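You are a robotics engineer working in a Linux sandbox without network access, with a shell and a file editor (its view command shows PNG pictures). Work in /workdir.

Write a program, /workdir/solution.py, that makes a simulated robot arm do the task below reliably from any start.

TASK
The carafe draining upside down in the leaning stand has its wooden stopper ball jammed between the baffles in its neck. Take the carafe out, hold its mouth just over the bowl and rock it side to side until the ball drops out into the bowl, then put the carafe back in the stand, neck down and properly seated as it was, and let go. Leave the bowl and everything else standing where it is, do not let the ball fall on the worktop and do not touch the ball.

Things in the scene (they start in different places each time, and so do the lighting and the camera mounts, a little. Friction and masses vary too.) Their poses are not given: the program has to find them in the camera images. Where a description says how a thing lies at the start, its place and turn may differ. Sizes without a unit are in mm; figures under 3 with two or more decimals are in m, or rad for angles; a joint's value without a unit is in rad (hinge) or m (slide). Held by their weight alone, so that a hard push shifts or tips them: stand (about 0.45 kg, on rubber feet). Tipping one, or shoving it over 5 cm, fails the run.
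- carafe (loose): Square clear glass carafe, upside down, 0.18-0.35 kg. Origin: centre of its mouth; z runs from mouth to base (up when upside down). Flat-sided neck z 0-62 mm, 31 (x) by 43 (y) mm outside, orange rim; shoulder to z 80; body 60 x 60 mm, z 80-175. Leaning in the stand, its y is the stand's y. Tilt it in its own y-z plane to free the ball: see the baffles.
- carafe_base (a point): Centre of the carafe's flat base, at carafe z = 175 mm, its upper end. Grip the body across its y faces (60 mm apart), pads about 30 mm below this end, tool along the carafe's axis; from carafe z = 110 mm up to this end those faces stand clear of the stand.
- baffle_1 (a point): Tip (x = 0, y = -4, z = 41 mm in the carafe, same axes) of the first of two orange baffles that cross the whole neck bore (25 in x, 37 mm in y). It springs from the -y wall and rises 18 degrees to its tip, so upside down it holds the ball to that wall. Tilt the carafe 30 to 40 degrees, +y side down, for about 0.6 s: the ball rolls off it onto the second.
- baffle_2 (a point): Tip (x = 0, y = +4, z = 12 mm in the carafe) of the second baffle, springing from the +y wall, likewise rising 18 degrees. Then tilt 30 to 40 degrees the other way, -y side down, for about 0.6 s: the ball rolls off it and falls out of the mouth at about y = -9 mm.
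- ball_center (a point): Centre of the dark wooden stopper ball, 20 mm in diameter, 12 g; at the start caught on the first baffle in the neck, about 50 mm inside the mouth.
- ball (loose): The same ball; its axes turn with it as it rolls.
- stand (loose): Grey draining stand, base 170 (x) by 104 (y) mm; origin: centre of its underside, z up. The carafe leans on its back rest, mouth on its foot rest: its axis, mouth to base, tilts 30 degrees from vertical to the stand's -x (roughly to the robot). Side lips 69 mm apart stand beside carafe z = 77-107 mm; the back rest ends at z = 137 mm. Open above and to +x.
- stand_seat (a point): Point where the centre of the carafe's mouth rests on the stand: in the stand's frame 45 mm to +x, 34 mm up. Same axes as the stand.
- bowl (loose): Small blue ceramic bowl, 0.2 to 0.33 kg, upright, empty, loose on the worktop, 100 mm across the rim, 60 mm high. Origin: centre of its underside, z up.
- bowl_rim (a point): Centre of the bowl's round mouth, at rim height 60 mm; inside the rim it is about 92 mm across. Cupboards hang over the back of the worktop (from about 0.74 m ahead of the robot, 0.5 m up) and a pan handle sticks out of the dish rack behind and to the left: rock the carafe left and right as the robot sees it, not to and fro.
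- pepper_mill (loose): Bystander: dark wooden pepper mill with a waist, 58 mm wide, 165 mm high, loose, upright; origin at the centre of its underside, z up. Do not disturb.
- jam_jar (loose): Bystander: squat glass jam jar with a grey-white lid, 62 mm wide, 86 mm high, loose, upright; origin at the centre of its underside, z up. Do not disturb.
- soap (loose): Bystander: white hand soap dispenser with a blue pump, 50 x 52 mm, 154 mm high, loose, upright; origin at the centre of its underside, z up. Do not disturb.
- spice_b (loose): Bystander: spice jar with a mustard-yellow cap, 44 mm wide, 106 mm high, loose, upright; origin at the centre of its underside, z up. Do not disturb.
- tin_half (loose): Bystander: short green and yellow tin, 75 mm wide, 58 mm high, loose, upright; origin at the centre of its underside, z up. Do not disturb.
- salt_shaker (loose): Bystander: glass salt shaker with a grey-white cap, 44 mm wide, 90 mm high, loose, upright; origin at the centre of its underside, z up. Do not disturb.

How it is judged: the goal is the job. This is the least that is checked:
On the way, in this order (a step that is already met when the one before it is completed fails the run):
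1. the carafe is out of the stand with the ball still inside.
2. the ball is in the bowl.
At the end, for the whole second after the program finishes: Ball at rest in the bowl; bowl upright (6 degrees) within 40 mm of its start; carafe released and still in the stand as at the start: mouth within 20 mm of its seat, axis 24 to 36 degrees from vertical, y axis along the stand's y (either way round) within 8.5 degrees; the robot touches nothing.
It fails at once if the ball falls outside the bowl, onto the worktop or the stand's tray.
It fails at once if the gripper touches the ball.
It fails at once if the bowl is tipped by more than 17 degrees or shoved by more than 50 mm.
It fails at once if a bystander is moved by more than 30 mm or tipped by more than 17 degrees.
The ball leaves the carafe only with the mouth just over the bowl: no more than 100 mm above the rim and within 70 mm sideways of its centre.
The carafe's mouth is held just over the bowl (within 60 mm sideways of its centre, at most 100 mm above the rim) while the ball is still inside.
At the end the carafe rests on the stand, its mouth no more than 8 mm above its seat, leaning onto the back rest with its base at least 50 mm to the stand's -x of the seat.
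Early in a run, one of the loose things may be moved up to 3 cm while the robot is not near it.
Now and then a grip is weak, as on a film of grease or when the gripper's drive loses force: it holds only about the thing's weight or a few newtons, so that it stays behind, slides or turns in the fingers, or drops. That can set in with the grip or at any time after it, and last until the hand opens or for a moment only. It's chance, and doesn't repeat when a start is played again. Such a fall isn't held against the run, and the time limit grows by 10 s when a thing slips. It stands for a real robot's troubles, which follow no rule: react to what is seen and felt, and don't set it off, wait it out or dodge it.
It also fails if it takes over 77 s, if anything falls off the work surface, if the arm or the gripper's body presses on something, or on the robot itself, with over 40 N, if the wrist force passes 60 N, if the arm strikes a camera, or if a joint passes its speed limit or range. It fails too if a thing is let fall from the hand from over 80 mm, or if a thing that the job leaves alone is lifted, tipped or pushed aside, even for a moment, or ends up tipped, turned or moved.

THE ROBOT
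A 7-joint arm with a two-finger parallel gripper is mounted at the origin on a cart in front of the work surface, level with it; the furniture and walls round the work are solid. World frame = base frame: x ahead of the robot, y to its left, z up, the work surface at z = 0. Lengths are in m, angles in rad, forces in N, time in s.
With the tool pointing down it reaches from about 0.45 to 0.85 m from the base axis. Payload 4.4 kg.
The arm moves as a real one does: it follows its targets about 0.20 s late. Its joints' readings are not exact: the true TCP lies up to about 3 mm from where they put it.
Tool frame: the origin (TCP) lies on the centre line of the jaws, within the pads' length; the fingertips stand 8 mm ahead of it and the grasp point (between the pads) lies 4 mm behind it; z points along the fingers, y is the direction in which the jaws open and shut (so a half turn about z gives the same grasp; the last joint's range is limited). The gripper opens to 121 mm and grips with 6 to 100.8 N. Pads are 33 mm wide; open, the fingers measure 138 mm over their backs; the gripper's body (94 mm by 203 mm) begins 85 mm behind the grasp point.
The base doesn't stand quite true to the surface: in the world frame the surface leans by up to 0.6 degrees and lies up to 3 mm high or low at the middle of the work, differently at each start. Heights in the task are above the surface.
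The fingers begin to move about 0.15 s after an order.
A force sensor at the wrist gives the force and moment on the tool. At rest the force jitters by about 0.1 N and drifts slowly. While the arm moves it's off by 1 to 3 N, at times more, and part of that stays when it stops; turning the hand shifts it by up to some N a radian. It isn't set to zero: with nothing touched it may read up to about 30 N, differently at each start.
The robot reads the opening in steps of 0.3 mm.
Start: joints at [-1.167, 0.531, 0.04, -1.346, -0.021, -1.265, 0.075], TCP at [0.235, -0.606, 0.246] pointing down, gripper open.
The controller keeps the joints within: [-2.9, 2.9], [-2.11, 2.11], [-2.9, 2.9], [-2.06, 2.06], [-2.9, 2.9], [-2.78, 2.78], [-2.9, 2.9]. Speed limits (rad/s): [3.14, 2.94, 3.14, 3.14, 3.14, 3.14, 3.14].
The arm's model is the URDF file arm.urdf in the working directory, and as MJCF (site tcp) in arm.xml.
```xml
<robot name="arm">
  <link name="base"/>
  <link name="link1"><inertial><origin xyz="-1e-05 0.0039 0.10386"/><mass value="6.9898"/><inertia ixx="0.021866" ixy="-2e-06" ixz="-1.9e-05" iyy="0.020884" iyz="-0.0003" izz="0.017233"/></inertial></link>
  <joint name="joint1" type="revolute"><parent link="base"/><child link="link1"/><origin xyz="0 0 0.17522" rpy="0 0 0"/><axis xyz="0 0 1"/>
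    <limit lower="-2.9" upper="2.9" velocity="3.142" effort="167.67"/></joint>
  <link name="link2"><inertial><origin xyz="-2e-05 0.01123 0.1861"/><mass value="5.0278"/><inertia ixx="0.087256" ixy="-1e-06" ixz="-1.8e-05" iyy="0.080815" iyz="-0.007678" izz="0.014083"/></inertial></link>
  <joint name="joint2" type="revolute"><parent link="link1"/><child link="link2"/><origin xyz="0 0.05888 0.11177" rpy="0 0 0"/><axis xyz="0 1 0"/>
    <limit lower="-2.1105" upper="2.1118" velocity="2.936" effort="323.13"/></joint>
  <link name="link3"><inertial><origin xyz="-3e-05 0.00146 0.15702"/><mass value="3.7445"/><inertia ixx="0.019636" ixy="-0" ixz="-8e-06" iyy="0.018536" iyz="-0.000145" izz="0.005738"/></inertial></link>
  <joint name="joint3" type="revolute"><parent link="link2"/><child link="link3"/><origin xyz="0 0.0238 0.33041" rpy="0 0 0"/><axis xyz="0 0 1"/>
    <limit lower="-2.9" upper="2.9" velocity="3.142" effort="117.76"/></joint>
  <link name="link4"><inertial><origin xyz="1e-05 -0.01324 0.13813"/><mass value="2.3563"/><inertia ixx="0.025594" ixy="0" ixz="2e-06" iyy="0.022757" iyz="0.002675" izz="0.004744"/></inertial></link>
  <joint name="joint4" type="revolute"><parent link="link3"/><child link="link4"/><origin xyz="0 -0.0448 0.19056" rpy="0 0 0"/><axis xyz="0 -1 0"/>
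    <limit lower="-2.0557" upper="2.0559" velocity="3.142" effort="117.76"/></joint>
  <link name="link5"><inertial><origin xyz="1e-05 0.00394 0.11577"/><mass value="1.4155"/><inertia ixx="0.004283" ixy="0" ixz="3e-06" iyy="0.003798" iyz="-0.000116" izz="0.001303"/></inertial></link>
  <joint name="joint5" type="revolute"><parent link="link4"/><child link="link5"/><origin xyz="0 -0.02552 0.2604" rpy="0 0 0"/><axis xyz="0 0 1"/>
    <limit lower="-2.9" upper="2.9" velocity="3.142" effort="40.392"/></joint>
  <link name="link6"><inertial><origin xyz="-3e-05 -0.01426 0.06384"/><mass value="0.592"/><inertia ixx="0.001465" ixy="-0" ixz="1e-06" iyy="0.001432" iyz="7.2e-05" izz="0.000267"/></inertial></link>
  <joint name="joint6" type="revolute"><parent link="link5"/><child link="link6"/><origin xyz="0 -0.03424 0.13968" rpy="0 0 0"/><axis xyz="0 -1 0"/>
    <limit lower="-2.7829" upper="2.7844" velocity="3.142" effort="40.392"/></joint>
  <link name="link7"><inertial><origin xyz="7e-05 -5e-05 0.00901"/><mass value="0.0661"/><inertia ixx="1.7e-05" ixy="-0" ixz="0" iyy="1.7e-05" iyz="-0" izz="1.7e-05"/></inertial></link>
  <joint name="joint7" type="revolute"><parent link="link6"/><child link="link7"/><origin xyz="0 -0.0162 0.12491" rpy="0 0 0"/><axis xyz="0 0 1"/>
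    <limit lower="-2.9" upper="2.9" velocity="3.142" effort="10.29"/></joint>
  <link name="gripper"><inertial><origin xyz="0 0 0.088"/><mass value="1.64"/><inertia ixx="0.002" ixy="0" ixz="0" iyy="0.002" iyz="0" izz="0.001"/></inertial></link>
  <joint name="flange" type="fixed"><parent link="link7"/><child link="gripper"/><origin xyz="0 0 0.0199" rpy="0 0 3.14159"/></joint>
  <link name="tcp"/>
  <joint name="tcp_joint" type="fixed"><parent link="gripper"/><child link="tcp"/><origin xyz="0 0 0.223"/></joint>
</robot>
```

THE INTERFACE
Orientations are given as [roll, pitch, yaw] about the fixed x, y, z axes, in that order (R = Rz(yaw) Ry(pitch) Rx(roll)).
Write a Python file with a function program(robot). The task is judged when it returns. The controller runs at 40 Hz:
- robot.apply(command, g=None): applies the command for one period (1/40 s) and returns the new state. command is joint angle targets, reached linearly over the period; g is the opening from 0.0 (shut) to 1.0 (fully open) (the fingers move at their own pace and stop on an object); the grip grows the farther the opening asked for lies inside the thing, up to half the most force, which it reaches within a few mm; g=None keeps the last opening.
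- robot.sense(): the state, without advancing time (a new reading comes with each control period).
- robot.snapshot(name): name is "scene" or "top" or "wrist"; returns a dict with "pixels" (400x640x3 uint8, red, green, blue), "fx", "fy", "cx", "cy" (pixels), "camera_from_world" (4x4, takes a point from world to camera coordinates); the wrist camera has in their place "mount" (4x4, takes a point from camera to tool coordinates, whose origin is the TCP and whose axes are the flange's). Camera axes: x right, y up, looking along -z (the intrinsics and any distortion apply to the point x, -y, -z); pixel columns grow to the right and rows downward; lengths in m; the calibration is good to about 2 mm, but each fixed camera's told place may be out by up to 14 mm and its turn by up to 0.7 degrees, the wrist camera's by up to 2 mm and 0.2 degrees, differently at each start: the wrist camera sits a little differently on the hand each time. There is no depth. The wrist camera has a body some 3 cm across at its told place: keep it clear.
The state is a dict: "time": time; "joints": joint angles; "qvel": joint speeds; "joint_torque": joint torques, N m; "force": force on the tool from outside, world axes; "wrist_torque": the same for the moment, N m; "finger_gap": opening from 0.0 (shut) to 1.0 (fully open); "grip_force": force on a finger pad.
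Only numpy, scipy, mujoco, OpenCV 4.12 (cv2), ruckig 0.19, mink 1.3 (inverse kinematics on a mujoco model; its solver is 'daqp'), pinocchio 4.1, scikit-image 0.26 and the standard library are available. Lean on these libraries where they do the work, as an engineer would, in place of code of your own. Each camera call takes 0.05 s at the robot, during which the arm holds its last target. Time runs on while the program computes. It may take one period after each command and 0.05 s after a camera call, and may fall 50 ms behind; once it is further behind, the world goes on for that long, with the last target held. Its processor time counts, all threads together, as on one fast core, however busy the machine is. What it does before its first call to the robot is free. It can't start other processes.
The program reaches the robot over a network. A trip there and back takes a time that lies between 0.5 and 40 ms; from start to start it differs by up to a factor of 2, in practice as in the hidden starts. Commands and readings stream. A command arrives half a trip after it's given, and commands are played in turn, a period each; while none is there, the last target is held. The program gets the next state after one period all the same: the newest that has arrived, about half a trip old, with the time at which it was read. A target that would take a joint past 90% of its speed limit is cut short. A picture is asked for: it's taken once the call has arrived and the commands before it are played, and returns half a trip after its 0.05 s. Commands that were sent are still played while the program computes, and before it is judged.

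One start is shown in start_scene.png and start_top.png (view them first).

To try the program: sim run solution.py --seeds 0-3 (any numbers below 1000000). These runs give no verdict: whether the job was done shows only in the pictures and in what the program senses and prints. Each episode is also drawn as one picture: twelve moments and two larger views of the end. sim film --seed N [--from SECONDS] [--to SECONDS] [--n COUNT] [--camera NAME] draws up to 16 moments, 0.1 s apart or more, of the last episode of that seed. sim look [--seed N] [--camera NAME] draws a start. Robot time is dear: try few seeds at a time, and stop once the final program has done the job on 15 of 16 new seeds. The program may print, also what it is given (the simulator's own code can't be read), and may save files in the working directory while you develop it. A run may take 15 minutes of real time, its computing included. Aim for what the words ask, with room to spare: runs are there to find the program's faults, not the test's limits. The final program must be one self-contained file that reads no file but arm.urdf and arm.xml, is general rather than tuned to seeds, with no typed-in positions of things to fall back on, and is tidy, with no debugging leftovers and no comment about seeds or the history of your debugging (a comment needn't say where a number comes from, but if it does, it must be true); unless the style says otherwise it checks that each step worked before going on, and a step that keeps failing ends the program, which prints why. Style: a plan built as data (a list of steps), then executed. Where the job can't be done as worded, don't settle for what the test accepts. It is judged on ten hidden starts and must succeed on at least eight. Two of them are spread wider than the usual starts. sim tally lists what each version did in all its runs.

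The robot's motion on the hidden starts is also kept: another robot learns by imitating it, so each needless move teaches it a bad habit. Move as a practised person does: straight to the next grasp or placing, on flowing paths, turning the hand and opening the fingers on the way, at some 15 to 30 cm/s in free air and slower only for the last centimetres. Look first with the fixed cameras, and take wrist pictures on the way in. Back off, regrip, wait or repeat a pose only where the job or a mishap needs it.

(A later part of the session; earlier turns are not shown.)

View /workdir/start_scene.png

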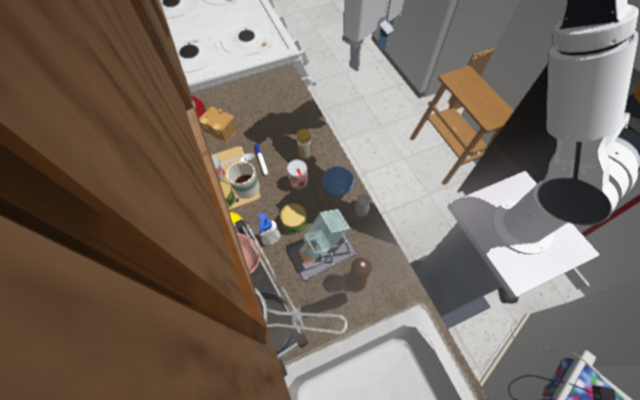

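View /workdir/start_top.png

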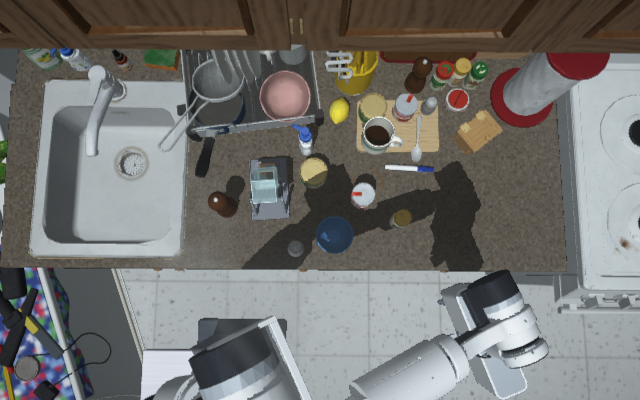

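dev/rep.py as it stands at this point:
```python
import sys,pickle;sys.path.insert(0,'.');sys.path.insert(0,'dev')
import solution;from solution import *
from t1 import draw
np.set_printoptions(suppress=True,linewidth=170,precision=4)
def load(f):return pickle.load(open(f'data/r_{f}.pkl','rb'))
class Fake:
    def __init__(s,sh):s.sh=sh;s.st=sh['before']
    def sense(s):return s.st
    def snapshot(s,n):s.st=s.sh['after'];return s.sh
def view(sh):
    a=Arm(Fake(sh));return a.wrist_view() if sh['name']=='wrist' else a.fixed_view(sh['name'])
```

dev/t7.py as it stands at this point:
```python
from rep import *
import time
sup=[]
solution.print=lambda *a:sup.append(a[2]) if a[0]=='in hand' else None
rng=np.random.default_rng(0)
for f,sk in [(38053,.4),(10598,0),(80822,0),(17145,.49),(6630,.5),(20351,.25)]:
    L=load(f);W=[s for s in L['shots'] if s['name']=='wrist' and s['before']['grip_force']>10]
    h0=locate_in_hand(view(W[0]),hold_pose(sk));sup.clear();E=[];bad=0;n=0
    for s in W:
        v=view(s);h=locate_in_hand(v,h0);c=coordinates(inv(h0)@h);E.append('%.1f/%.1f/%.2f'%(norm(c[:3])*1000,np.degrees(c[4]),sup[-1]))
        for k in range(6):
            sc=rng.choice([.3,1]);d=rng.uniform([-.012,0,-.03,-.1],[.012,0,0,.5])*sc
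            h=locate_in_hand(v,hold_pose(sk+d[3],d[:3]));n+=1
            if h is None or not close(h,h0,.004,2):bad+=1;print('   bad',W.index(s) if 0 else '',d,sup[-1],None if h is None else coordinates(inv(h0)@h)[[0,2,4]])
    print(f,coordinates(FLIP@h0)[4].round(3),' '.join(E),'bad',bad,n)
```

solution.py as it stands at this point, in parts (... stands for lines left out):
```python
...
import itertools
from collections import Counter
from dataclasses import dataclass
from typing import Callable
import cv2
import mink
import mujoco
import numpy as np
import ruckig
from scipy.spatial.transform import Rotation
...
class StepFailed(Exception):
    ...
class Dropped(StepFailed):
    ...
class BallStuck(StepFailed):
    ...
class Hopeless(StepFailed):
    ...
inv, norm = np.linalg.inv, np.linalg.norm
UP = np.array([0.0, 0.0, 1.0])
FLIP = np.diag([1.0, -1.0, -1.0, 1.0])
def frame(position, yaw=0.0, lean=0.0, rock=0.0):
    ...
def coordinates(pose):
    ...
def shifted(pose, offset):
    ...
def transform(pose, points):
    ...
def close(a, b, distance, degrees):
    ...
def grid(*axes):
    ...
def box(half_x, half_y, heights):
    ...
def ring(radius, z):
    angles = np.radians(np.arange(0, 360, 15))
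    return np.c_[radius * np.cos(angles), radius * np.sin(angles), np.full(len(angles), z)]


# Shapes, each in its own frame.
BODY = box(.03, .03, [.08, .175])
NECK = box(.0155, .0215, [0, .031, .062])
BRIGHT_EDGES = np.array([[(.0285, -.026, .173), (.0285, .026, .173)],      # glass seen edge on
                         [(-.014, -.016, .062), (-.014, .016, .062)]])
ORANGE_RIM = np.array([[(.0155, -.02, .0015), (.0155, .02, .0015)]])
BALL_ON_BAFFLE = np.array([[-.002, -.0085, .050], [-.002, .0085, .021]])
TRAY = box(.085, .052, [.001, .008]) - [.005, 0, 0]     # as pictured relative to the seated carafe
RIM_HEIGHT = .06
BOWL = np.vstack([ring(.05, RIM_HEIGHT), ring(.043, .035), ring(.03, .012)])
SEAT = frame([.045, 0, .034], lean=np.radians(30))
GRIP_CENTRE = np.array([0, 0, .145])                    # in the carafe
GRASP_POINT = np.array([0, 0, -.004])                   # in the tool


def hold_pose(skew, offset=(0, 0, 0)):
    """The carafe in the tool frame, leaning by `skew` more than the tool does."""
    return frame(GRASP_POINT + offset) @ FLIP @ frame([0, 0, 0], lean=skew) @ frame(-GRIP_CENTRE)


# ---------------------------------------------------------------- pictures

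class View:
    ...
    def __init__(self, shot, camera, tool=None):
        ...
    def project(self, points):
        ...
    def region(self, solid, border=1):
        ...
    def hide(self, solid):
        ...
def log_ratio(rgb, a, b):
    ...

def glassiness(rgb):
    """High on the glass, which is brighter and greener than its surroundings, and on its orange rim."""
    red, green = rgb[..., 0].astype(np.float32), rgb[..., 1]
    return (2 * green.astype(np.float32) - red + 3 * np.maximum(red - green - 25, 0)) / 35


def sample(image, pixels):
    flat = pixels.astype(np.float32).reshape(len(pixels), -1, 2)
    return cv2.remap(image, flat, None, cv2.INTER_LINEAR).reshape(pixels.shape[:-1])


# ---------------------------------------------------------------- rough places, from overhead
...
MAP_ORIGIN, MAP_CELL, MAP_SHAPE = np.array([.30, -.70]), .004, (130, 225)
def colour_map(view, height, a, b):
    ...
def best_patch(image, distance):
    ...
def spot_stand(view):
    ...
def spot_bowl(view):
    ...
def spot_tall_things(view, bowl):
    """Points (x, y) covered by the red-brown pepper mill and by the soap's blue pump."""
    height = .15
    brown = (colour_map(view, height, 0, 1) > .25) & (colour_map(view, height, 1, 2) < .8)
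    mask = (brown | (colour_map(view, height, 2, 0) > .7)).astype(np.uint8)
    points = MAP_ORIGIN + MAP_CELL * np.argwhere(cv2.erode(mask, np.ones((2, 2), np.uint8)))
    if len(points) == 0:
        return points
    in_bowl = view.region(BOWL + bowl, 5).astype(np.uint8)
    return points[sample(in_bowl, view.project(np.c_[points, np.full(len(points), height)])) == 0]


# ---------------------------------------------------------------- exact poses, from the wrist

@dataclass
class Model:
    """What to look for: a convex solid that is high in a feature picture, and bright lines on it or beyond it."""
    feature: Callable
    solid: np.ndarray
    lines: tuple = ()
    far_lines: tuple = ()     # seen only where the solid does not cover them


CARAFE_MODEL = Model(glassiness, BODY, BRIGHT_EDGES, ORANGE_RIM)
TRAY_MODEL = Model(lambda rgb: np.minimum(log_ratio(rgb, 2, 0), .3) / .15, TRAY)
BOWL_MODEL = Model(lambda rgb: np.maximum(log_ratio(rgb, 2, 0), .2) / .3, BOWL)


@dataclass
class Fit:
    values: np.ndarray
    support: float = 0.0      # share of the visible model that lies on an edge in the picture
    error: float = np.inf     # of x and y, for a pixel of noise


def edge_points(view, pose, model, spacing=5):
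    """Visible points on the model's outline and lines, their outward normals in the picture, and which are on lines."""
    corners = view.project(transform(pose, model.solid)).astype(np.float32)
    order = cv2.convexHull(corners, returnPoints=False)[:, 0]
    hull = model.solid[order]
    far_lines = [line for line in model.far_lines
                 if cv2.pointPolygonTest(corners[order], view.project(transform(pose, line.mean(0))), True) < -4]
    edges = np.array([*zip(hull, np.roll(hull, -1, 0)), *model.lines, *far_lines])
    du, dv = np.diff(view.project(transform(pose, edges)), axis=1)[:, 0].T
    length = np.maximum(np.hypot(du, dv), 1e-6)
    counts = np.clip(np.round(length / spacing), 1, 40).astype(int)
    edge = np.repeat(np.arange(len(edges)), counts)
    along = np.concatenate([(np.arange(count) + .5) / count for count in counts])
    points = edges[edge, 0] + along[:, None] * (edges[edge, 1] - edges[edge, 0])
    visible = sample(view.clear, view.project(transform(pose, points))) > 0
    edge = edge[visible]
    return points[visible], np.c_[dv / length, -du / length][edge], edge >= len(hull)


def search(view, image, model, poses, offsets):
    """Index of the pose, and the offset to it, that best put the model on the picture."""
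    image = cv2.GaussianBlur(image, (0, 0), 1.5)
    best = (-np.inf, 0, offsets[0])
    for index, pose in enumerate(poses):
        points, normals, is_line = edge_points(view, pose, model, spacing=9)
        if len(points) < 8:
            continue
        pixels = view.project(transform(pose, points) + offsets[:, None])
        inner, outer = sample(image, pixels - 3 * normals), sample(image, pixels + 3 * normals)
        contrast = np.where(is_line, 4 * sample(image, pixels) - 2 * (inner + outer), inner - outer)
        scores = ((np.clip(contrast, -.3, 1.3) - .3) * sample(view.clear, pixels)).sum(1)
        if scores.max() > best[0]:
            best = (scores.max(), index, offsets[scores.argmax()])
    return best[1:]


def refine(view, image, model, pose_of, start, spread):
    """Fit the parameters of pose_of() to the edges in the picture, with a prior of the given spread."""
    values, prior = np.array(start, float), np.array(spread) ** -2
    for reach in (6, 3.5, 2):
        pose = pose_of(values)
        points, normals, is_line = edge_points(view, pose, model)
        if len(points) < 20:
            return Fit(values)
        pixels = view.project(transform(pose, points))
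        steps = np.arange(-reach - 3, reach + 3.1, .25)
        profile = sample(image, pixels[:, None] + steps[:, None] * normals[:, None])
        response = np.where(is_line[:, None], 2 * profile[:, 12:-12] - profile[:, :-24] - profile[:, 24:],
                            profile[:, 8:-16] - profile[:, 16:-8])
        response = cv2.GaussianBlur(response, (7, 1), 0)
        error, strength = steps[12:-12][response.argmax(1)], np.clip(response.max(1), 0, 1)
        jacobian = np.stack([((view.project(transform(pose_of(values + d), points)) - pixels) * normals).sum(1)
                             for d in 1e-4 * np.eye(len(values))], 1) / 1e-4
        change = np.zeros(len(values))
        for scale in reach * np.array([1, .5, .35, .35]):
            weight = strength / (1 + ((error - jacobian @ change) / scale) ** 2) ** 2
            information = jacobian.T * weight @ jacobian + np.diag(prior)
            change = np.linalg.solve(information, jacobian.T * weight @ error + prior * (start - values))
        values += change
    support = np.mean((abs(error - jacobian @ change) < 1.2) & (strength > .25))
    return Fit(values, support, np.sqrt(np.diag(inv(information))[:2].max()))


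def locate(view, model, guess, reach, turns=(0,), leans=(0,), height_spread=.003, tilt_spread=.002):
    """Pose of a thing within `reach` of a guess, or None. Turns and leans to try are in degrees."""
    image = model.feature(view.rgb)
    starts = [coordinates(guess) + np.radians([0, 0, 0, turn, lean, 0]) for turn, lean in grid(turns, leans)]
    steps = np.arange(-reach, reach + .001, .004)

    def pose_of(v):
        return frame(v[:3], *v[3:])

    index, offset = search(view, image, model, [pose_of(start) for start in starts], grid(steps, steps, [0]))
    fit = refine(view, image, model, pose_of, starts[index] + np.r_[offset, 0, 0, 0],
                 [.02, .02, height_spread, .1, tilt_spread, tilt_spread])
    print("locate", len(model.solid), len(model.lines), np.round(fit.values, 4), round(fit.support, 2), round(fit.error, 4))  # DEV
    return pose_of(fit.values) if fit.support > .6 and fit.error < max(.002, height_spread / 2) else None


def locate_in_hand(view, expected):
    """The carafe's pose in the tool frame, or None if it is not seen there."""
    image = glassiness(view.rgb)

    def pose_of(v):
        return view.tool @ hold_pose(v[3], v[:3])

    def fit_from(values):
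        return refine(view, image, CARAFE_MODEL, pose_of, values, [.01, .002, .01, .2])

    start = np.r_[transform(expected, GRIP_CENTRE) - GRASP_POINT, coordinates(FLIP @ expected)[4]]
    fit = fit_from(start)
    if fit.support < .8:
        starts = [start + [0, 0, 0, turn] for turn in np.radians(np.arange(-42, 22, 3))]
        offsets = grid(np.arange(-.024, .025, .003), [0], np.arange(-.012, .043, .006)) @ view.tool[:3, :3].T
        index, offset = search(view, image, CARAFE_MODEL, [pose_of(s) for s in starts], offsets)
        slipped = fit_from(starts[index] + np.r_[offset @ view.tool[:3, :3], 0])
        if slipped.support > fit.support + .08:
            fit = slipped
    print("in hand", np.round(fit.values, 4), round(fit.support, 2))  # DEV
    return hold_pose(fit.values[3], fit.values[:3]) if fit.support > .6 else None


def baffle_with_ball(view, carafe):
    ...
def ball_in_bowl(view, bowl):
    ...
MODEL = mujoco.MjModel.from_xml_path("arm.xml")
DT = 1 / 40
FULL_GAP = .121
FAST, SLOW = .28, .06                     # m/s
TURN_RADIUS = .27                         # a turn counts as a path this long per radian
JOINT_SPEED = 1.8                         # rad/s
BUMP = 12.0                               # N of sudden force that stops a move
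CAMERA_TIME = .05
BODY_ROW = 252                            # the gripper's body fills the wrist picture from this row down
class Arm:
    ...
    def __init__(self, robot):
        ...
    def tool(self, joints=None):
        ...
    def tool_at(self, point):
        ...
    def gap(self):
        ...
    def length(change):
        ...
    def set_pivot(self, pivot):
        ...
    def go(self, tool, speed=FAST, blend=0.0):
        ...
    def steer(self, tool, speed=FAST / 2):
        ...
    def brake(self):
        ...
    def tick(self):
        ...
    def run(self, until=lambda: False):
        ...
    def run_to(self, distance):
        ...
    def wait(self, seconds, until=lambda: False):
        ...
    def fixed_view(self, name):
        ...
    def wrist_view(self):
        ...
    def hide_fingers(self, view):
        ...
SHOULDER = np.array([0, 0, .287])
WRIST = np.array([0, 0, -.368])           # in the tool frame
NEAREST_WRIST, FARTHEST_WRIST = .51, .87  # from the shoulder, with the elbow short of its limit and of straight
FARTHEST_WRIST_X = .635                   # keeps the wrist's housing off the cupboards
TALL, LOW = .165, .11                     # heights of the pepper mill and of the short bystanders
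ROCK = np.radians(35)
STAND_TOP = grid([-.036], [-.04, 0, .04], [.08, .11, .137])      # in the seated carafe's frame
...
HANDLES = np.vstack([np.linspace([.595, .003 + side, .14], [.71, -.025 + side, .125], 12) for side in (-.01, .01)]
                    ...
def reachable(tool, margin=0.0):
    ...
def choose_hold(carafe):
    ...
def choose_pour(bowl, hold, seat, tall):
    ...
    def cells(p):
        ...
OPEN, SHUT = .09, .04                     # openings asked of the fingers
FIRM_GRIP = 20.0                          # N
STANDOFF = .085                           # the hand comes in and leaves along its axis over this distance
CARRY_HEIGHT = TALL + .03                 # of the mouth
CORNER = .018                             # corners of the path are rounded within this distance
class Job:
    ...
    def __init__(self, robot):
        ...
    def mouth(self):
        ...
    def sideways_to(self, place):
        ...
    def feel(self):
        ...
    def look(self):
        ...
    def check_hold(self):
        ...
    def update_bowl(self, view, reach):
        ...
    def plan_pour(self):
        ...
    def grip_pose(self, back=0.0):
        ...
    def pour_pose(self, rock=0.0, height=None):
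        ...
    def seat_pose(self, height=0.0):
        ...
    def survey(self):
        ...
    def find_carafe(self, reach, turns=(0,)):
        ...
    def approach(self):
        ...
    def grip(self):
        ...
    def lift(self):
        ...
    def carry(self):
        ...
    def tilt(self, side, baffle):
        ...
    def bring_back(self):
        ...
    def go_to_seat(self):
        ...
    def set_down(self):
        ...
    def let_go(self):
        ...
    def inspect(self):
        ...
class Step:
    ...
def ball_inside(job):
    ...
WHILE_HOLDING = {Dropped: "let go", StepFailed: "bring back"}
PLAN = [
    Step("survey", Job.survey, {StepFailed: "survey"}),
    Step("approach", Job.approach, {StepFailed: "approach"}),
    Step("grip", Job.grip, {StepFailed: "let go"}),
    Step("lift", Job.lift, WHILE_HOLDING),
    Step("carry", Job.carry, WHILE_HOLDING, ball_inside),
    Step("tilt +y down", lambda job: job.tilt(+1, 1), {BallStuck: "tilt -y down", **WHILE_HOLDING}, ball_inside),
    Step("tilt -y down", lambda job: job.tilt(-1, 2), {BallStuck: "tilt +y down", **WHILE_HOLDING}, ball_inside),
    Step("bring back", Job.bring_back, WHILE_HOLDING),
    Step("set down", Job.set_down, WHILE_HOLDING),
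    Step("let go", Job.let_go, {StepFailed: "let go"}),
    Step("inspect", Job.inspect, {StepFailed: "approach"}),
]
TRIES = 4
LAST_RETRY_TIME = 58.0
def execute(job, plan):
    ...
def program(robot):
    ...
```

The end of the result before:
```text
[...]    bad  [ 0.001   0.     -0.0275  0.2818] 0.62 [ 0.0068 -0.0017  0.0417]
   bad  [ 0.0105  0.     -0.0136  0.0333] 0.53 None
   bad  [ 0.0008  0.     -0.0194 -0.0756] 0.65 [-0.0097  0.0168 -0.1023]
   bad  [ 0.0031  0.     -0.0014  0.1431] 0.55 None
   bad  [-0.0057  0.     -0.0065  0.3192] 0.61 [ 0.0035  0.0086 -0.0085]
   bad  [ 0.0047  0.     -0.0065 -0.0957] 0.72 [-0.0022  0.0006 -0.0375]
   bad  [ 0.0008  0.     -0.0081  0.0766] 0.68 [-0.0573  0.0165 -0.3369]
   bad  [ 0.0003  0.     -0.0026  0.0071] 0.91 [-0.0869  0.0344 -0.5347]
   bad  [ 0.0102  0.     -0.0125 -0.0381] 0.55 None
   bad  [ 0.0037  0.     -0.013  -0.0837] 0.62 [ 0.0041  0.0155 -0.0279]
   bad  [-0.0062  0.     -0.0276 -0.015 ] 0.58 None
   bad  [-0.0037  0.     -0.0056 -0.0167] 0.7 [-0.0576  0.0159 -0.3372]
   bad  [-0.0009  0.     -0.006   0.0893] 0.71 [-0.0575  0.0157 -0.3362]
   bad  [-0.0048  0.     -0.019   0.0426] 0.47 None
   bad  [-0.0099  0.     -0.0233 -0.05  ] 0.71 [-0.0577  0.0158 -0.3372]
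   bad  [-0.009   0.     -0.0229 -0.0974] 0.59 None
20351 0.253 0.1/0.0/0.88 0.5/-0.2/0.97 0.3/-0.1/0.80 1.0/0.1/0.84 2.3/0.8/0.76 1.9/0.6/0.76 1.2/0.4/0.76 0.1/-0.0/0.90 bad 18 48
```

```bash
cd /workdir; python3 - <<'E'
s=open('solution.py').read()
s=s.replace('''    error: float = np.inf     # of x and y, for a pixel of noise
''','''    evidence: float = -np.inf     # points on an edge, less those that are not
    error: float = np.inf     # of x and y, for a pixel of noise
''')
s=s.replace("return Fit(values, support, np.sqrt","return Fit(values, support, (2 * support - 1) * len(points), np.sqrt")
a=s.index('def search(');b=s.index('def refine(')
s=s[:a]+'''def search(view, image, model, poses, offsets):
    """For each pose, best first, its index and the offset that best puts the model on the picture."""
    image = cv2.GaussianBlur(image, (0, 0), 1.2)
    matches = []
    for index, pose in enumerate(poses):
        points, normals, is_line = edge_points(view, pose, model, spacing=9)
        if len(points) < 8:
            continue
        pixels = view.project(transform(pose, points) + offsets[:, None])
        inner, outer = sample(image, pixels - 3 * normals), sample(image, pixels + 3 * normals)
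        contrast = np.where(is_line, 4 * sample(image, pixels) - 2 * (inner + outer), inner - outer)
        scores = ((np.clip(contrast, -.3, 1.3) - .3) * sample(view.clear, pixels)).sum(1)
        matches.append((-scores.max(), index, offsets[scores.argmax()]))
    return [match[1:] for match in sorted(matches)]


'''+s[b:]
a=s.index('    index, offset = search(view, image, model, [pose_of(start)');b=s.index('    print("locate"')
s=s[:a]+'''    matches = search(view, image, model, [pose_of(start) for start in starts], grid(steps, steps, [0]))
    spread = [.02, .02, height_spread, .1, tilt_spread, tilt_spread]
    fit = best_fit(refine(view, image, model, pose_of, starts[index] + np.r_[offset, 0, 0, 0], spread)
                   for index, offset in matches[:1 + len(starts) // 5])
'''+s[b:]
s=s.replace('''def locate(view,''','''def best_fit(fits):
    return max(fits, key=lambda fit: fit.evidence, default=Fit(np.zeros(6)))


def locate(view,''')
a=s.index('        index, offset = search(view, image, CARAFE_MODEL');b=s.index('    print("in hand"')
s=s[:a]+'''        slipped = best_fit(fit_from(starts[index] + np.r_[offset @ view.tool[:3, :3], 0]) for index, offset
                           in search(view, image, CARAFE_MODEL, [pose_of(s) for s in starts], offsets)[:KK])
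        if slipped.evidence > fit.evidence + 10:
            fit = slipped
'''+s[b:]
s=s.replace("def hold_pose(","KK=4\nTH=.8\ndef hold_pose(").replace("if fit.support < .8:","if fit.support < TH:")
open('solution.py','w').write(s)
E
cat > dev/t7.py <<'E'
from rep import *
import time,multiprocessing as mp
sup=[]
solution.print=lambda *a:sup.append(a[2]) if a[0]=='in hand' else None
RUNS=[(38053,.4),(10598,0),(80822,0),(17145,.49),(6630,.5),(20351,.25)]
VS={f:[view(s) for s in load(f)['shots'] if s['name']=='wrist' and s['before']['grip_force']>10] for f,_ in RUNS}
B0=solution.BRIGHT_EDGES
LN={'b':B0,'sh':np.vstack([B0,[[(.0285,-.026,.0805),(.0285,.026,.0805)]]]),'sh+':np.vstack([B0,[[(.0285,-.026,.0805),(.0285,.026,.0805)],[(-.0275,-.024,.080),(-.0275,.024,.080)]]]),'shonly':np.array([B0[0],[(.0285,-.026,.0805),(.0285,.026,.0805)]])}
def test(p):
    a,b,ln,th=p
    def g(rgb):
        r,gr,bl=cv2.split(rgb.astype(np.float32));return (gr+a*(gr-r)-b*np.maximum(bl-gr,0)+(2+a)*np.maximum(r-gr-25,0))/35
    solution.glassiness=g;solution.CARAFE_MODEL.lines=LN[ln];solution.TH=th
    rng=np.random.default_rng(0);E=[];S=[];bad=[]
    for f,sk in RUNS:
        h0=locate_in_hand(VS[f][0],hold_pose(sk))
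        for v in VS[f]:
            h=locate_in_hand(v,h0);E.append(norm((h-h0)[:3,3])*1000 if h is not None else 99);S.append(sup[-1])
            for k in range(3):
                d=rng.uniform([-.012,0,-.03,-.1],[.012,0,0,.5])*rng.choice([.3,1])
                h=locate_in_hand(v,hold_pose(sk+d[3],d[:3]));bad.append(norm((h-h0)[:3,3])*1000 if h is not None else 99)
    bad=np.array(bad);return f'{p} noise mean {np.mean(E):.2f} max {max(E):.1f} support mean {np.mean(S):.2f} min {min(S):.2f} >3mm {np.mean(bad>3):.2f} >6mm {np.mean(bad>6):.2f} >12 {np.mean(bad>12):.2f}'
if __name__=='__main__':
    for r in mp.Pool(4).imap(test,eval(sys.argv[1])):print(r,flush=True)
E
OMP_NUM_THREADS=1 OPENBLAS_NUM_THREADS=1 python3 dev/t7.py "[(a,b,l,.85) for a,b in [(1,0),(2,1),(2.5,1.5),(4,2.5)] for l in LN]"
```

```text
(1, 0, 'b', 0.85) noise mean 0.77 max 4.2 support mean 0.89 min 0.76 >3mm 0.17 >6mm 0.05 >12 0.02
(1, 0, 'sh', 0.85) noise mean 2.30 max 44.6 support mean 0.86 min 0.72 >3mm 0.27 >6mm 0.16 >12 0.14
(1, 0, 'sh+', 0.85) noise mean 6.93 max 95.4 support mean 0.85 min 0.66 >3mm 0.29 >6mm 0.17 >12 0.16
(1, 0, 'shonly', 0.85) noise mean 1.29 max 44.0 support mean 0.90 min 0.78 >3mm 0.21 >6mm 0.15 >12 0.12
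(2, 1, 'b', 0.85) noise mean 0.70 max 4.7 support mean 0.89 min 0.74 >3mm 0.13 >6mm 0.04 >12 0.02
(2, 1, 'sh', 0.85) noise mean 1.56 max 43.4 support mean 0.88 min 0.76 >3mm 0.17 >6mm 0.10 >12 0.07
(2, 1, 'sh+', 0.85) noise mean 2.86 max 43.3 support mean 0.85 min 0.70 >3mm 0.26 >6mm 0.15 >12 0.14
(2, 1, 'shonly', 0.85) noise mean 1.41 max 43.8 support mean 0.92 min 0.83 >3mm 0.18 >6mm 0.13 >12 0.11
(2.5, 1.5, 'b', 0.85) noise mean 0.67 max 4.9 support mean 0.90 min 0.77 >3mm 0.13 >6mm 0.05 >12 0.02
(2.5, 1.5, 'sh', 0.85) noise mean 1.40 max 43.3 support mean 0.89 min 0.76 >3mm 0.18 >6mm 0.09 >12 0.07
(2.5, 1.5, 'sh+', 0.85) noise mean 2.58 max 43.3 support mean 0.85 min 0.68 >3mm 0.26 >6mm 0.20 >12 0.15
(2.5, 1.5, 'shonly', 0.85) noise mean 1.33 max 43.6 support mean 0.92 min 0.83 >3mm 0.15 >6mm 0.11 >12 0.09
(4, 2.5, 'b', 0.85) noise mean 0.92 max 5.7 support mean 0.91 min 0.76 >3mm 0.11 >6mm 0.06 >12 0.02
(4, 2.5, 'sh', 0.85) noise mean 0.88 max 5.7 support mean 0.90 min 0.79 >3mm 0.12 >6mm 0.05 >12 0.03
(4, 2.5, 'sh+', 0.85) noise mean 1.75 max 43.0 support mean 0.84 min 0.71 >3mm 0.17 >6mm 0.12 >12 0.09
(4, 2.5, 'shonly', 0.85) noise mean 1.70 max 43.2 support mean 0.93 min 0.86 >3mm 0.13 >6mm 0.09 >12 0.08
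```

```bash
cd /workdir; python3 - <<'E'
s=open('solution.py').read()
a=s.index('    red, green = rgb');b=s.index('def sample(')
s=s[:a]+'''    red, green, blue = cv2.split(rgb.astype(np.float32))
    glass = green + 2.5 * (green - red) - 1.5 * np.maximum(blue - green, 0)
    return (glass + 4.5 * np.maximum(red - green - 25, 0)) / 35


'''+s[b:]
s=s.replace('''    fit = fit_from(start)
''','''    fit = fit_from(start)
    if fit.support < .93:
        fit = best_fit([fit] + [fit_from(fit.values + [-.05 * turn, 0, 0, turn]) for turn in (-.035, .035)])
''')
open('solution.py','w').write(s)
E
OMP_NUM_THREADS=1 OPENBLAS_NUM_THREADS=1 python3 dev/t7.py "[(2.5,1.5,'b',t) for t in (.75,.8,.85,.9)]"
```

```text
(2.5, 1.5, 'b', 0.75) noise mean 0.72 max 5.0 support mean 0.90 min 0.76 >3mm 0.12 >6mm 0.05 >12 0.02
(2.5, 1.5, 'b', 0.8) noise mean 0.72 max 5.0 support mean 0.91 min 0.76 >3mm 0.12 >6mm 0.05 >12 0.02
(2.5, 1.5, 'b', 0.85) noise mean 0.73 max 5.0 support mean 0.91 min 0.76 >3mm 0.13 >6mm 0.05 >12 0.02
(2.5, 1.5, 'b', 0.9) noise mean 0.73 max 5.0 support mean 0.91 min 0.76 >3mm 0.13 >6mm 0.05 >12 0.02
```

```bash
cd /workdir; cat > dev/t8.py <<'E'
from rep import *
solution.print=lambda *a:None
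for f,sk in [(38053,.4),(17145,.49),(6630,.5),(20351,.25),(10598,0)]:
    VS=[view(s) for s in load(f)['shots'] if s['name']=='wrist' and s['before']['grip_force']>10]
    h0=locate_in_hand(VS[0],hold_pose(sk));print(f,coordinates(FLIP@h0)[4])
    for v in VS:
        h=locate_in_hand(v,h0);pose=v.tool@h0;im=glassiness(v.rgb);o=[]
        for name,(x,z,w,line) in dict(base=(.0285,.173,.026,1),inner=(-.014,.062,.016,1),rim=(.0155,.0015,.02,1),shoulder=(.03,.08,.028,0)).items():
            px=v.project(transform(pose,[(x,y,z) for y in np.linspace(-w,w,15)]));st=np.arange(-8,8.1,.25)
            pr=sample(im,px[:,None]+st[:,None]*[0,-1]).mean(0)
            r=2*pr[12:-12]-pr[:-24]-pr[24:] if line else pr[8:-16]-pr[16:-8]
            o.append('%s %5.2f(%.1f)'%(name,st[12:-12][r.argmax()],r.max()))
        print('  ',*o,'err %.1f'%(norm((h-h0)[:3,3])*1000))
E
python3 dev/t8.py
```

```text
38053 0.4216881667518053
   base  0.00(3.0) inner -1.50(2.3) rim  0.50(0.7) shoulder  0.25(2.3) err 0.1
   base  0.00(2.9) inner -1.50(2.4) rim  1.50(1.0) shoulder  0.25(2.2) err 0.2
   base  0.00(2.6) inner -1.50(2.3) rim -2.50(0.9) shoulder  0.25(2.3) err 2.0
   base  0.00(2.6) inner -1.50(2.0) rim  1.50(1.2) shoulder  0.25(2.0) err 0.3
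   base  0.00(2.7) inner -1.50(2.0) rim  1.50(1.0) shoulder  0.25(2.1) err 0.4
   base  0.75(1.6) inner -1.50(1.4) rim -0.50(0.8) shoulder  0.00(1.8) err 0.6
   base  0.75(1.6) inner -1.50(1.3) rim  0.50(0.9) shoulder  0.25(2.1) err 0.8
   base  0.00(2.5) inner -1.50(2.3) rim  0.75(0.9) shoulder  0.25(2.2) err 0.1
   base  0.00(2.8) inner -1.50(2.4) rim -0.50(0.8) shoulder  0.25(2.2) err 0.4
17145 0.5261589691681201
   base  0.25(1.8) inner  4.50(0.8) rim -3.50(1.5) shoulder  0.00(2.4) err 0.1
   base  0.25(1.8) inner  4.50(0.8) rim  0.50(0.6) shoulder  0.00(2.4) err 0.2
   base  0.25(2.1) inner -1.50(1.5) rim  2.50(1.8) shoulder  0.00(2.4) err 0.7
   base  0.25(1.7) inner  4.50(0.9) rim -3.50(3.6) shoulder  0.00(2.1) err 1.6
   base  0.50(2.0) inner -1.50(0.6) rim -3.50(2.8) shoulder -0.25(2.0) err 2.5
   base -0.75(0.7) inner -2.25(1.4) rim  0.50(2.6) shoulder -0.25(2.0) err 5.0
   base  0.25(1.7) inner -2.25(0.7) rim -3.50(2.7) shoulder  0.00(2.3) err 3.2
   base  0.25(2.0) inner -1.50(1.5) rim  5.00(1.6) shoulder -0.25(2.5) err 0.2
6630 0.49625496252807433
   base -0.25(0.9) inner  5.00(0.5) rim -1.75(2.5) shoulder  0.50(2.0) err 0.0
   base -0.25(0.8) inner  5.00(0.5) rim -1.75(3.2) shoulder  0.50(1.9) err 0.6
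   base -0.25(0.9) inner  5.00(0.5) rim -1.75(0.5) shoulder  0.50(2.1) err 0.4
   base -1.50(1.0) inner -0.50(1.3) rim -1.75(1.7) shoulder  0.50(2.1) err 1.3
   base -2.25(1.5) inner -0.50(1.6) rim -5.00(0.8) shoulder  0.50(1.7) err 0.5
   base -1.25(1.9) inner -0.50(1.3) rim -1.00(1.6) shoulder  0.50(2.3) err 1.1
   base -1.25(1.0) inner -0.75(1.0) rim -1.75(2.9) shoulder  0.50(1.9) err 3.7
   base -0.25(0.9) inner -0.75(0.4) rim  0.00(1.2) shoulder  0.50(2.0) err 0.2
20351 0.26160748999981154
   base -0.25(2.6) inner -1.25(2.5) rim  1.50(1.4) shoulder -0.25(1.6) err 0.1
   base -0.25(2.7) inner -1.50(2.7) rim  1.50(1.9) shoulder -0.25(1.6) err 0.2
   base -0.25(2.7) inner -1.50(2.5) rim -1.50(0.2) shoulder -0.25(1.4) err 1.0
   base  0.50(2.8) inner -1.50(3.4) rim -2.50(0.7) shoulder  0.50(1.8) err 0.7
   base  0.50(4.1) inner -1.50(3.9) rim  1.50(2.0) shoulder  0.75(1.6) err 1.0
   base  0.50(2.8) inner -1.50(4.1) rim  0.50(1.9) shoulder  0.75(1.6) err 0.6
   base  0.50(3.3) inner -1.50(3.5) rim -1.50(0.7) shoulder  0.75(2.0) err 0.8
   base -0.25(2.7) inner -1.50(2.4) rim  3.75(-0.0) shoulder -0.25(1.5) err 0.5
10598 -0.004882000098605399
   base -0.25(2.8) inner -0.25(2.0) rim  1.50(4.2) shoulder  0.00(1.9) err 0.1
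   base -0.25(2.8) inner -0.25(1.9) rim  1.50(5.8) shoulder  0.00(3.2) err 0.2
   base -0.25(3.6) inner -0.25(1.9) rim  1.50(4.7) shoulder  0.00(2.7) err 0.2
   base -0.25(3.4) inner -0.25(2.4) rim  1.50(3.6) shoulder  0.00(1.7) err 0.4
   base -0.25(3.4) inner -0.25(2.4) rim  1.50(3.7) shoulder  0.00(1.8) err 0.3
   base -0.25(3.5) inner -0.25(1.2) rim  1.50(3.0) shoulder  0.00(1.7) err 0.5
   base -0.25(3.6) inner -0.25(1.3) rim  1.50(3.1) shoulder  0.75(1.4) err 0.6
   base -0.25(3.2) inner -0.25(1.4) rim  1.50(4.1) shoulder  0.00(2.2) err 0.2
   base -0.25(2.9) inner -0.25(2.0) rim  1.50(4.4) shoulder  0.00(2.0) err 0.1
```

```bash
cd /workdir; python3 - <<'E'
s=open('solution.py').read()
a=s.index('    """High on the glass');b=s.index('def sample(')
s=s[:a]+'''    """High on the glass, which is brighter and greener than its surroundings."""
    red, green, blue = cv2.split(rgb.astype(np.float32))
    return (green + 2.5 * (green - red) - 1.5 * np.maximum(blue - green, 0)) / 35


def orangeness(rgb):
    return np.clip(rgb[..., 0] - rgb[..., 2].astype(np.float32), 40, 110) / 35


'''+s[b:]
s=s.replace("(-.014, -.016, .062), (-.014, .016, .062)","(-.014, -.016, .0645), (-.014, .016, .0645)")
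a=s.index('@dataclass\nclass Model');b=s.index('def best_fit')
s=s[:a]+'''@dataclass
class Model:
    """What to look for: a convex solid that is high in a feature picture, and bright lines on it.

    Far lines lie beyond the solid, are seen only where it does not cover them, and have a feature of their own.
    """
    features: tuple
    solid: np.ndarray
    lines: tuple = ()
    far_lines: tuple = ()

    def images(self, view):
        return [feature(view.rgb) for feature in self.features]


CARAFE_MODEL = Model((glassiness, orangeness), BODY, BRIGHT_EDGES, ORANGE_RIM)
TRAY_MODEL = Model((lambda rgb: np.minimum(log_ratio(rgb, 2, 0), .3) / .15,), TRAY)
BOWL_MODEL = Model((lambda rgb: np.maximum(log_ratio(rgb, 2, 0), .2) / .3,), BOWL)
OUTLINE, LINE, FAR_LINE = range(3)


@dataclass
class Fit:
    values: np.ndarray
    support: float = 0.0          # share of the model's visible points that lie on an edge in the picture
    evidence: float = -np.inf     # number of points that do, less those that do not
    error: float = np.inf         # of x and y, for a pixel of noise


def edge_points(view, pose, model, spacing=5):
    """Visible points on the model's outline and lines, their outward normals in the picture, and their kinds."""
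    corners = view.project(transform(pose, model.solid)).astype(np.float32)
    order = cv2.convexHull(corners, returnPoints=False)[:, 0]
    hull = model.solid[order]
    far_lines = [line for line in model.far_lines
                 if cv2.pointPolygonTest(corners[order], view.project(transform(pose, line.mean(0))), True) < -4]
    edges = np.array([*zip(hull, np.roll(hull, -1, 0)), *model.lines, *far_lines])
    kinds = np.repeat([OUTLINE, LINE, FAR_LINE], [len(hull), len(model.lines), len(far_lines)])
    du, dv = np.diff(view.project(transform(pose, edges)), axis=1)[:, 0].T
    length = np.maximum(np.hypot(du, dv), 1e-6)
    counts = np.clip(np.round(length / spacing), 1, 40).astype(int)
    edge = np.repeat(np.arange(len(edges)), counts)
    along = np.concatenate([(np.arange(count) + .5) / count for count in counts])
    points = edges[edge, 0] + along[:, None] * (edges[edge, 1] - edges[edge, 0])
    visible = sample(view.clear, view.project(transform(pose, points))) > 0
    edge = edge[visible]
    return points[visible], np.c_[dv / length, -du / length][edge], kinds[edge]


def read(images, kinds, pixels):
    """Each model point's feature at rows of pixels, one column to a point."""
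    values, far = sample(images[0], pixels), kinds == FAR_LINE
    if far.any():
        values[:, far] = sample(images[1], pixels[:, far])
    return values


def search(view, images, model, poses, offsets):
    """For each pose, best first, its index and the offset that best puts the model on the picture."""
    images = [cv2.GaussianBlur(image, (0, 0), 1.2) for image in images]
    matches = []
    for index, pose in enumerate(poses):
        points, normals, kinds = edge_points(view, pose, model, spacing=9)
        if len(points) < 8:
            continue
        pixels = view.project(transform(pose, points) + offsets[:, None])
        inner, middle, outer = (read(images, kinds, pixels + step * normals) for step in (-3, 0, 3))
        contrast = np.where(kinds == OUTLINE, inner - outer, 4 * middle - 2 * (inner + outer))
        scores = ((np.clip(contrast, -.3, 1.3) - .3) * sample(view.clear, pixels)).sum(1)
        matches.append((-scores.max(), index, offsets[scores.argmax()]))
    return [match[1:] for match in sorted(matches)]


def refine(view, images, model, pose_of, start, spread):
    """Fit the parameters of pose_of() to the edges in the picture, with a prior of the given spread."""
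    values, prior = np.array(start, float), np.array(spread) ** -2
    for reach in (6, 3.5, 2):
        pose = pose_of(values)
        points, normals, kinds = edge_points(view, pose, model)
        if len(points) < 20:
            return Fit(values)
        pixels = view.project(transform(pose, points))
        steps = np.arange(-reach - 3, reach + 3.1, .25)
        profile = read(images, kinds, pixels + steps[:, None, None] * normals)
        response = np.where(kinds == OUTLINE, profile[8:-16] - profile[16:-8],
                            2 * profile[12:-12] - profile[:-24] - profile[24:])
        response = cv2.GaussianBlur(response, (1, 7), 0)
        error, strength = steps[12:-12][response.argmax(0)], np.clip(response.max(0), 0, 1)
        jacobian = np.stack([((view.project(transform(pose_of(values + d), points)) - pixels) * normals).sum(1)
                             for d in 1e-4 * np.eye(len(values))], 1) / 1e-4
        change = np.zeros(len(values))
        for scale in reach * np.array([1, .5, .35, .35]):
            weight = strength / (1 + ((error - jacobian @ change) / scale) ** 2) ** 2
            information = jacobian.T * weight @ jacobian + np.diag(prior)
            change = np.linalg.solve(information, jacobian.T * weight @ error + prior * (start - values))
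        values += change
    support = np.mean((abs(error - jacobian @ change) < 1.2) & (strength > .25))
    return Fit(values, support, (2 * support - 1) * len(points), np.sqrt(np.diag(inv(information))[:2].max()))


'''+s[b:]
s=s.replace("image = model.feature(view.rgb)","images = model.images(view)").replace("image = glassiness(view.rgb)","images = CARAFE_MODEL.images(view)").replace("view, image, ","view, images, ")
open('solution.py','w').write(s)
t=open('dev/t7.py').read()
t=t.replace("solution.glassiness=g;","");open('dev/t7.py','w').write(t)
t=open('dev/t8.py').read()
t=t.replace("pr=sample(im,","pr=sample(orangeness(v.rgb) if name=='rim' else im,").replace("-.014,.062","-.014,.0645");open('dev/t8.py','w').write(t)
E
python3 dev/t8.py | awk 'NR%2==1'; OMP_NUM_THREADS=1 OPENBLAS_NUM_THREADS=1 python3 dev/t7.py "[(2.5,1.5,'b',t) for t in (.75,.8,.85,.9)]"
```

```text
38053 0.42214772002924517
   base  0.00(2.9) inner  0.25(2.4) rim -3.50(3.2) shoulder  0.25(2.2) err 0.2
   base  0.00(2.6) inner  0.25(2.0) rim -3.50(3.3) shoulder  0.25(2.0) err 0.2
   base  0.75(1.6) inner  0.25(1.4) rim -4.50(1.4) shoulder  0.00(1.8) err 0.5
   base  0.00(2.5) inner  0.25(2.3) rim -3.50(3.0) shoulder  0.25(2.2) err 0.1
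17145 0.5256968456750255
   base  0.00(1.8) inner  0.25(0.7) rim -5.00(2.2) shoulder -0.25(2.4) err 0.1
   base  0.25(1.6) inner  0.25(0.5) rim -3.50(3.6) shoulder  0.00(2.1) err 0.5
   base -0.75(0.7) inner -0.50(1.4) rim -4.50(3.8) shoulder -0.25(2.0) err 5.3
   base  0.25(2.0) inner  0.25(1.5) rim -5.00(2.3) shoulder -0.25(2.5) err 0.3
   base -0.25(0.9) inner  1.25(0.3) rim -1.00(3.4) shoulder  0.50(2.0) err 0.1
   base -0.25(0.9) inner  2.25(0.4) rim -2.00(1.8) shoulder  0.50(2.1) err 0.5
   base -2.25(1.5) inner  1.25(1.7) rim -2.00(1.7) shoulder  0.50(1.7) err 2.1
   base -1.25(1.0) inner  1.25(1.1) rim -1.75(3.3) shoulder  0.50(1.9) err 1.7
20351 0.2627376118601872
   base -0.25(2.7) inner -0.25(2.7) rim -2.75(3.5) shoulder -0.25(1.6) err 0.1
   base  0.50(2.8) inner -0.25(3.5) rim -2.75(2.3) shoulder  0.50(1.8) err 0.6
   base  0.50(2.8) inner -0.25(4.2) rim -3.50(1.9) shoulder  0.75(1.6) err 0.9
   base -0.25(2.7) inner -0.25(2.5) rim -3.50(2.1) shoulder -0.25(1.5) err 0.1
   base -0.25(2.8) inner  0.25(2.0) rim -5.00(0.0) shoulder -0.25(2.0) err 0.2
   base -0.25(3.6) inner  0.25(1.9) rim -5.00(0.0) shoulder -0.25(2.7) err 0.4
   base -0.25(3.4) inner  0.25(2.5) rim -5.00(0.0) shoulder -0.25(1.8) err 0.6
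   base -0.25(3.6) inner  0.25(1.3) rim -5.00(0.0) shoulder  0.75(1.3) err 1.0
   base -0.25(2.8) inner  0.25(2.0) rim -5.00(0.0) shoulder -0.25(2.0) err 0.2
(2.5, 1.5, 'b', 0.75) noise mean 0.58 max 5.3 support mean 0.90 min 0.76 >3mm 0.11 >6mm 0.03 >12 0.01
(2.5, 1.5, 'b', 0.8) noise mean 0.58 max 5.3 support mean 0.90 min 0.76 >3mm 0.11 >6mm 0.03 >12 0.01
(2.5, 1.5, 'b', 0.85) noise mean 0.65 max 5.6 support mean 0.90 min 0.76 >3mm 0.11 >6mm 0.03 >12 0.01
(2.5, 1.5, 'b', 0.9) noise mean 0.65 max 5.6 support mean 0.90 min 0.76 >3mm 0.11 >6mm 0.03 >12 0.01
```

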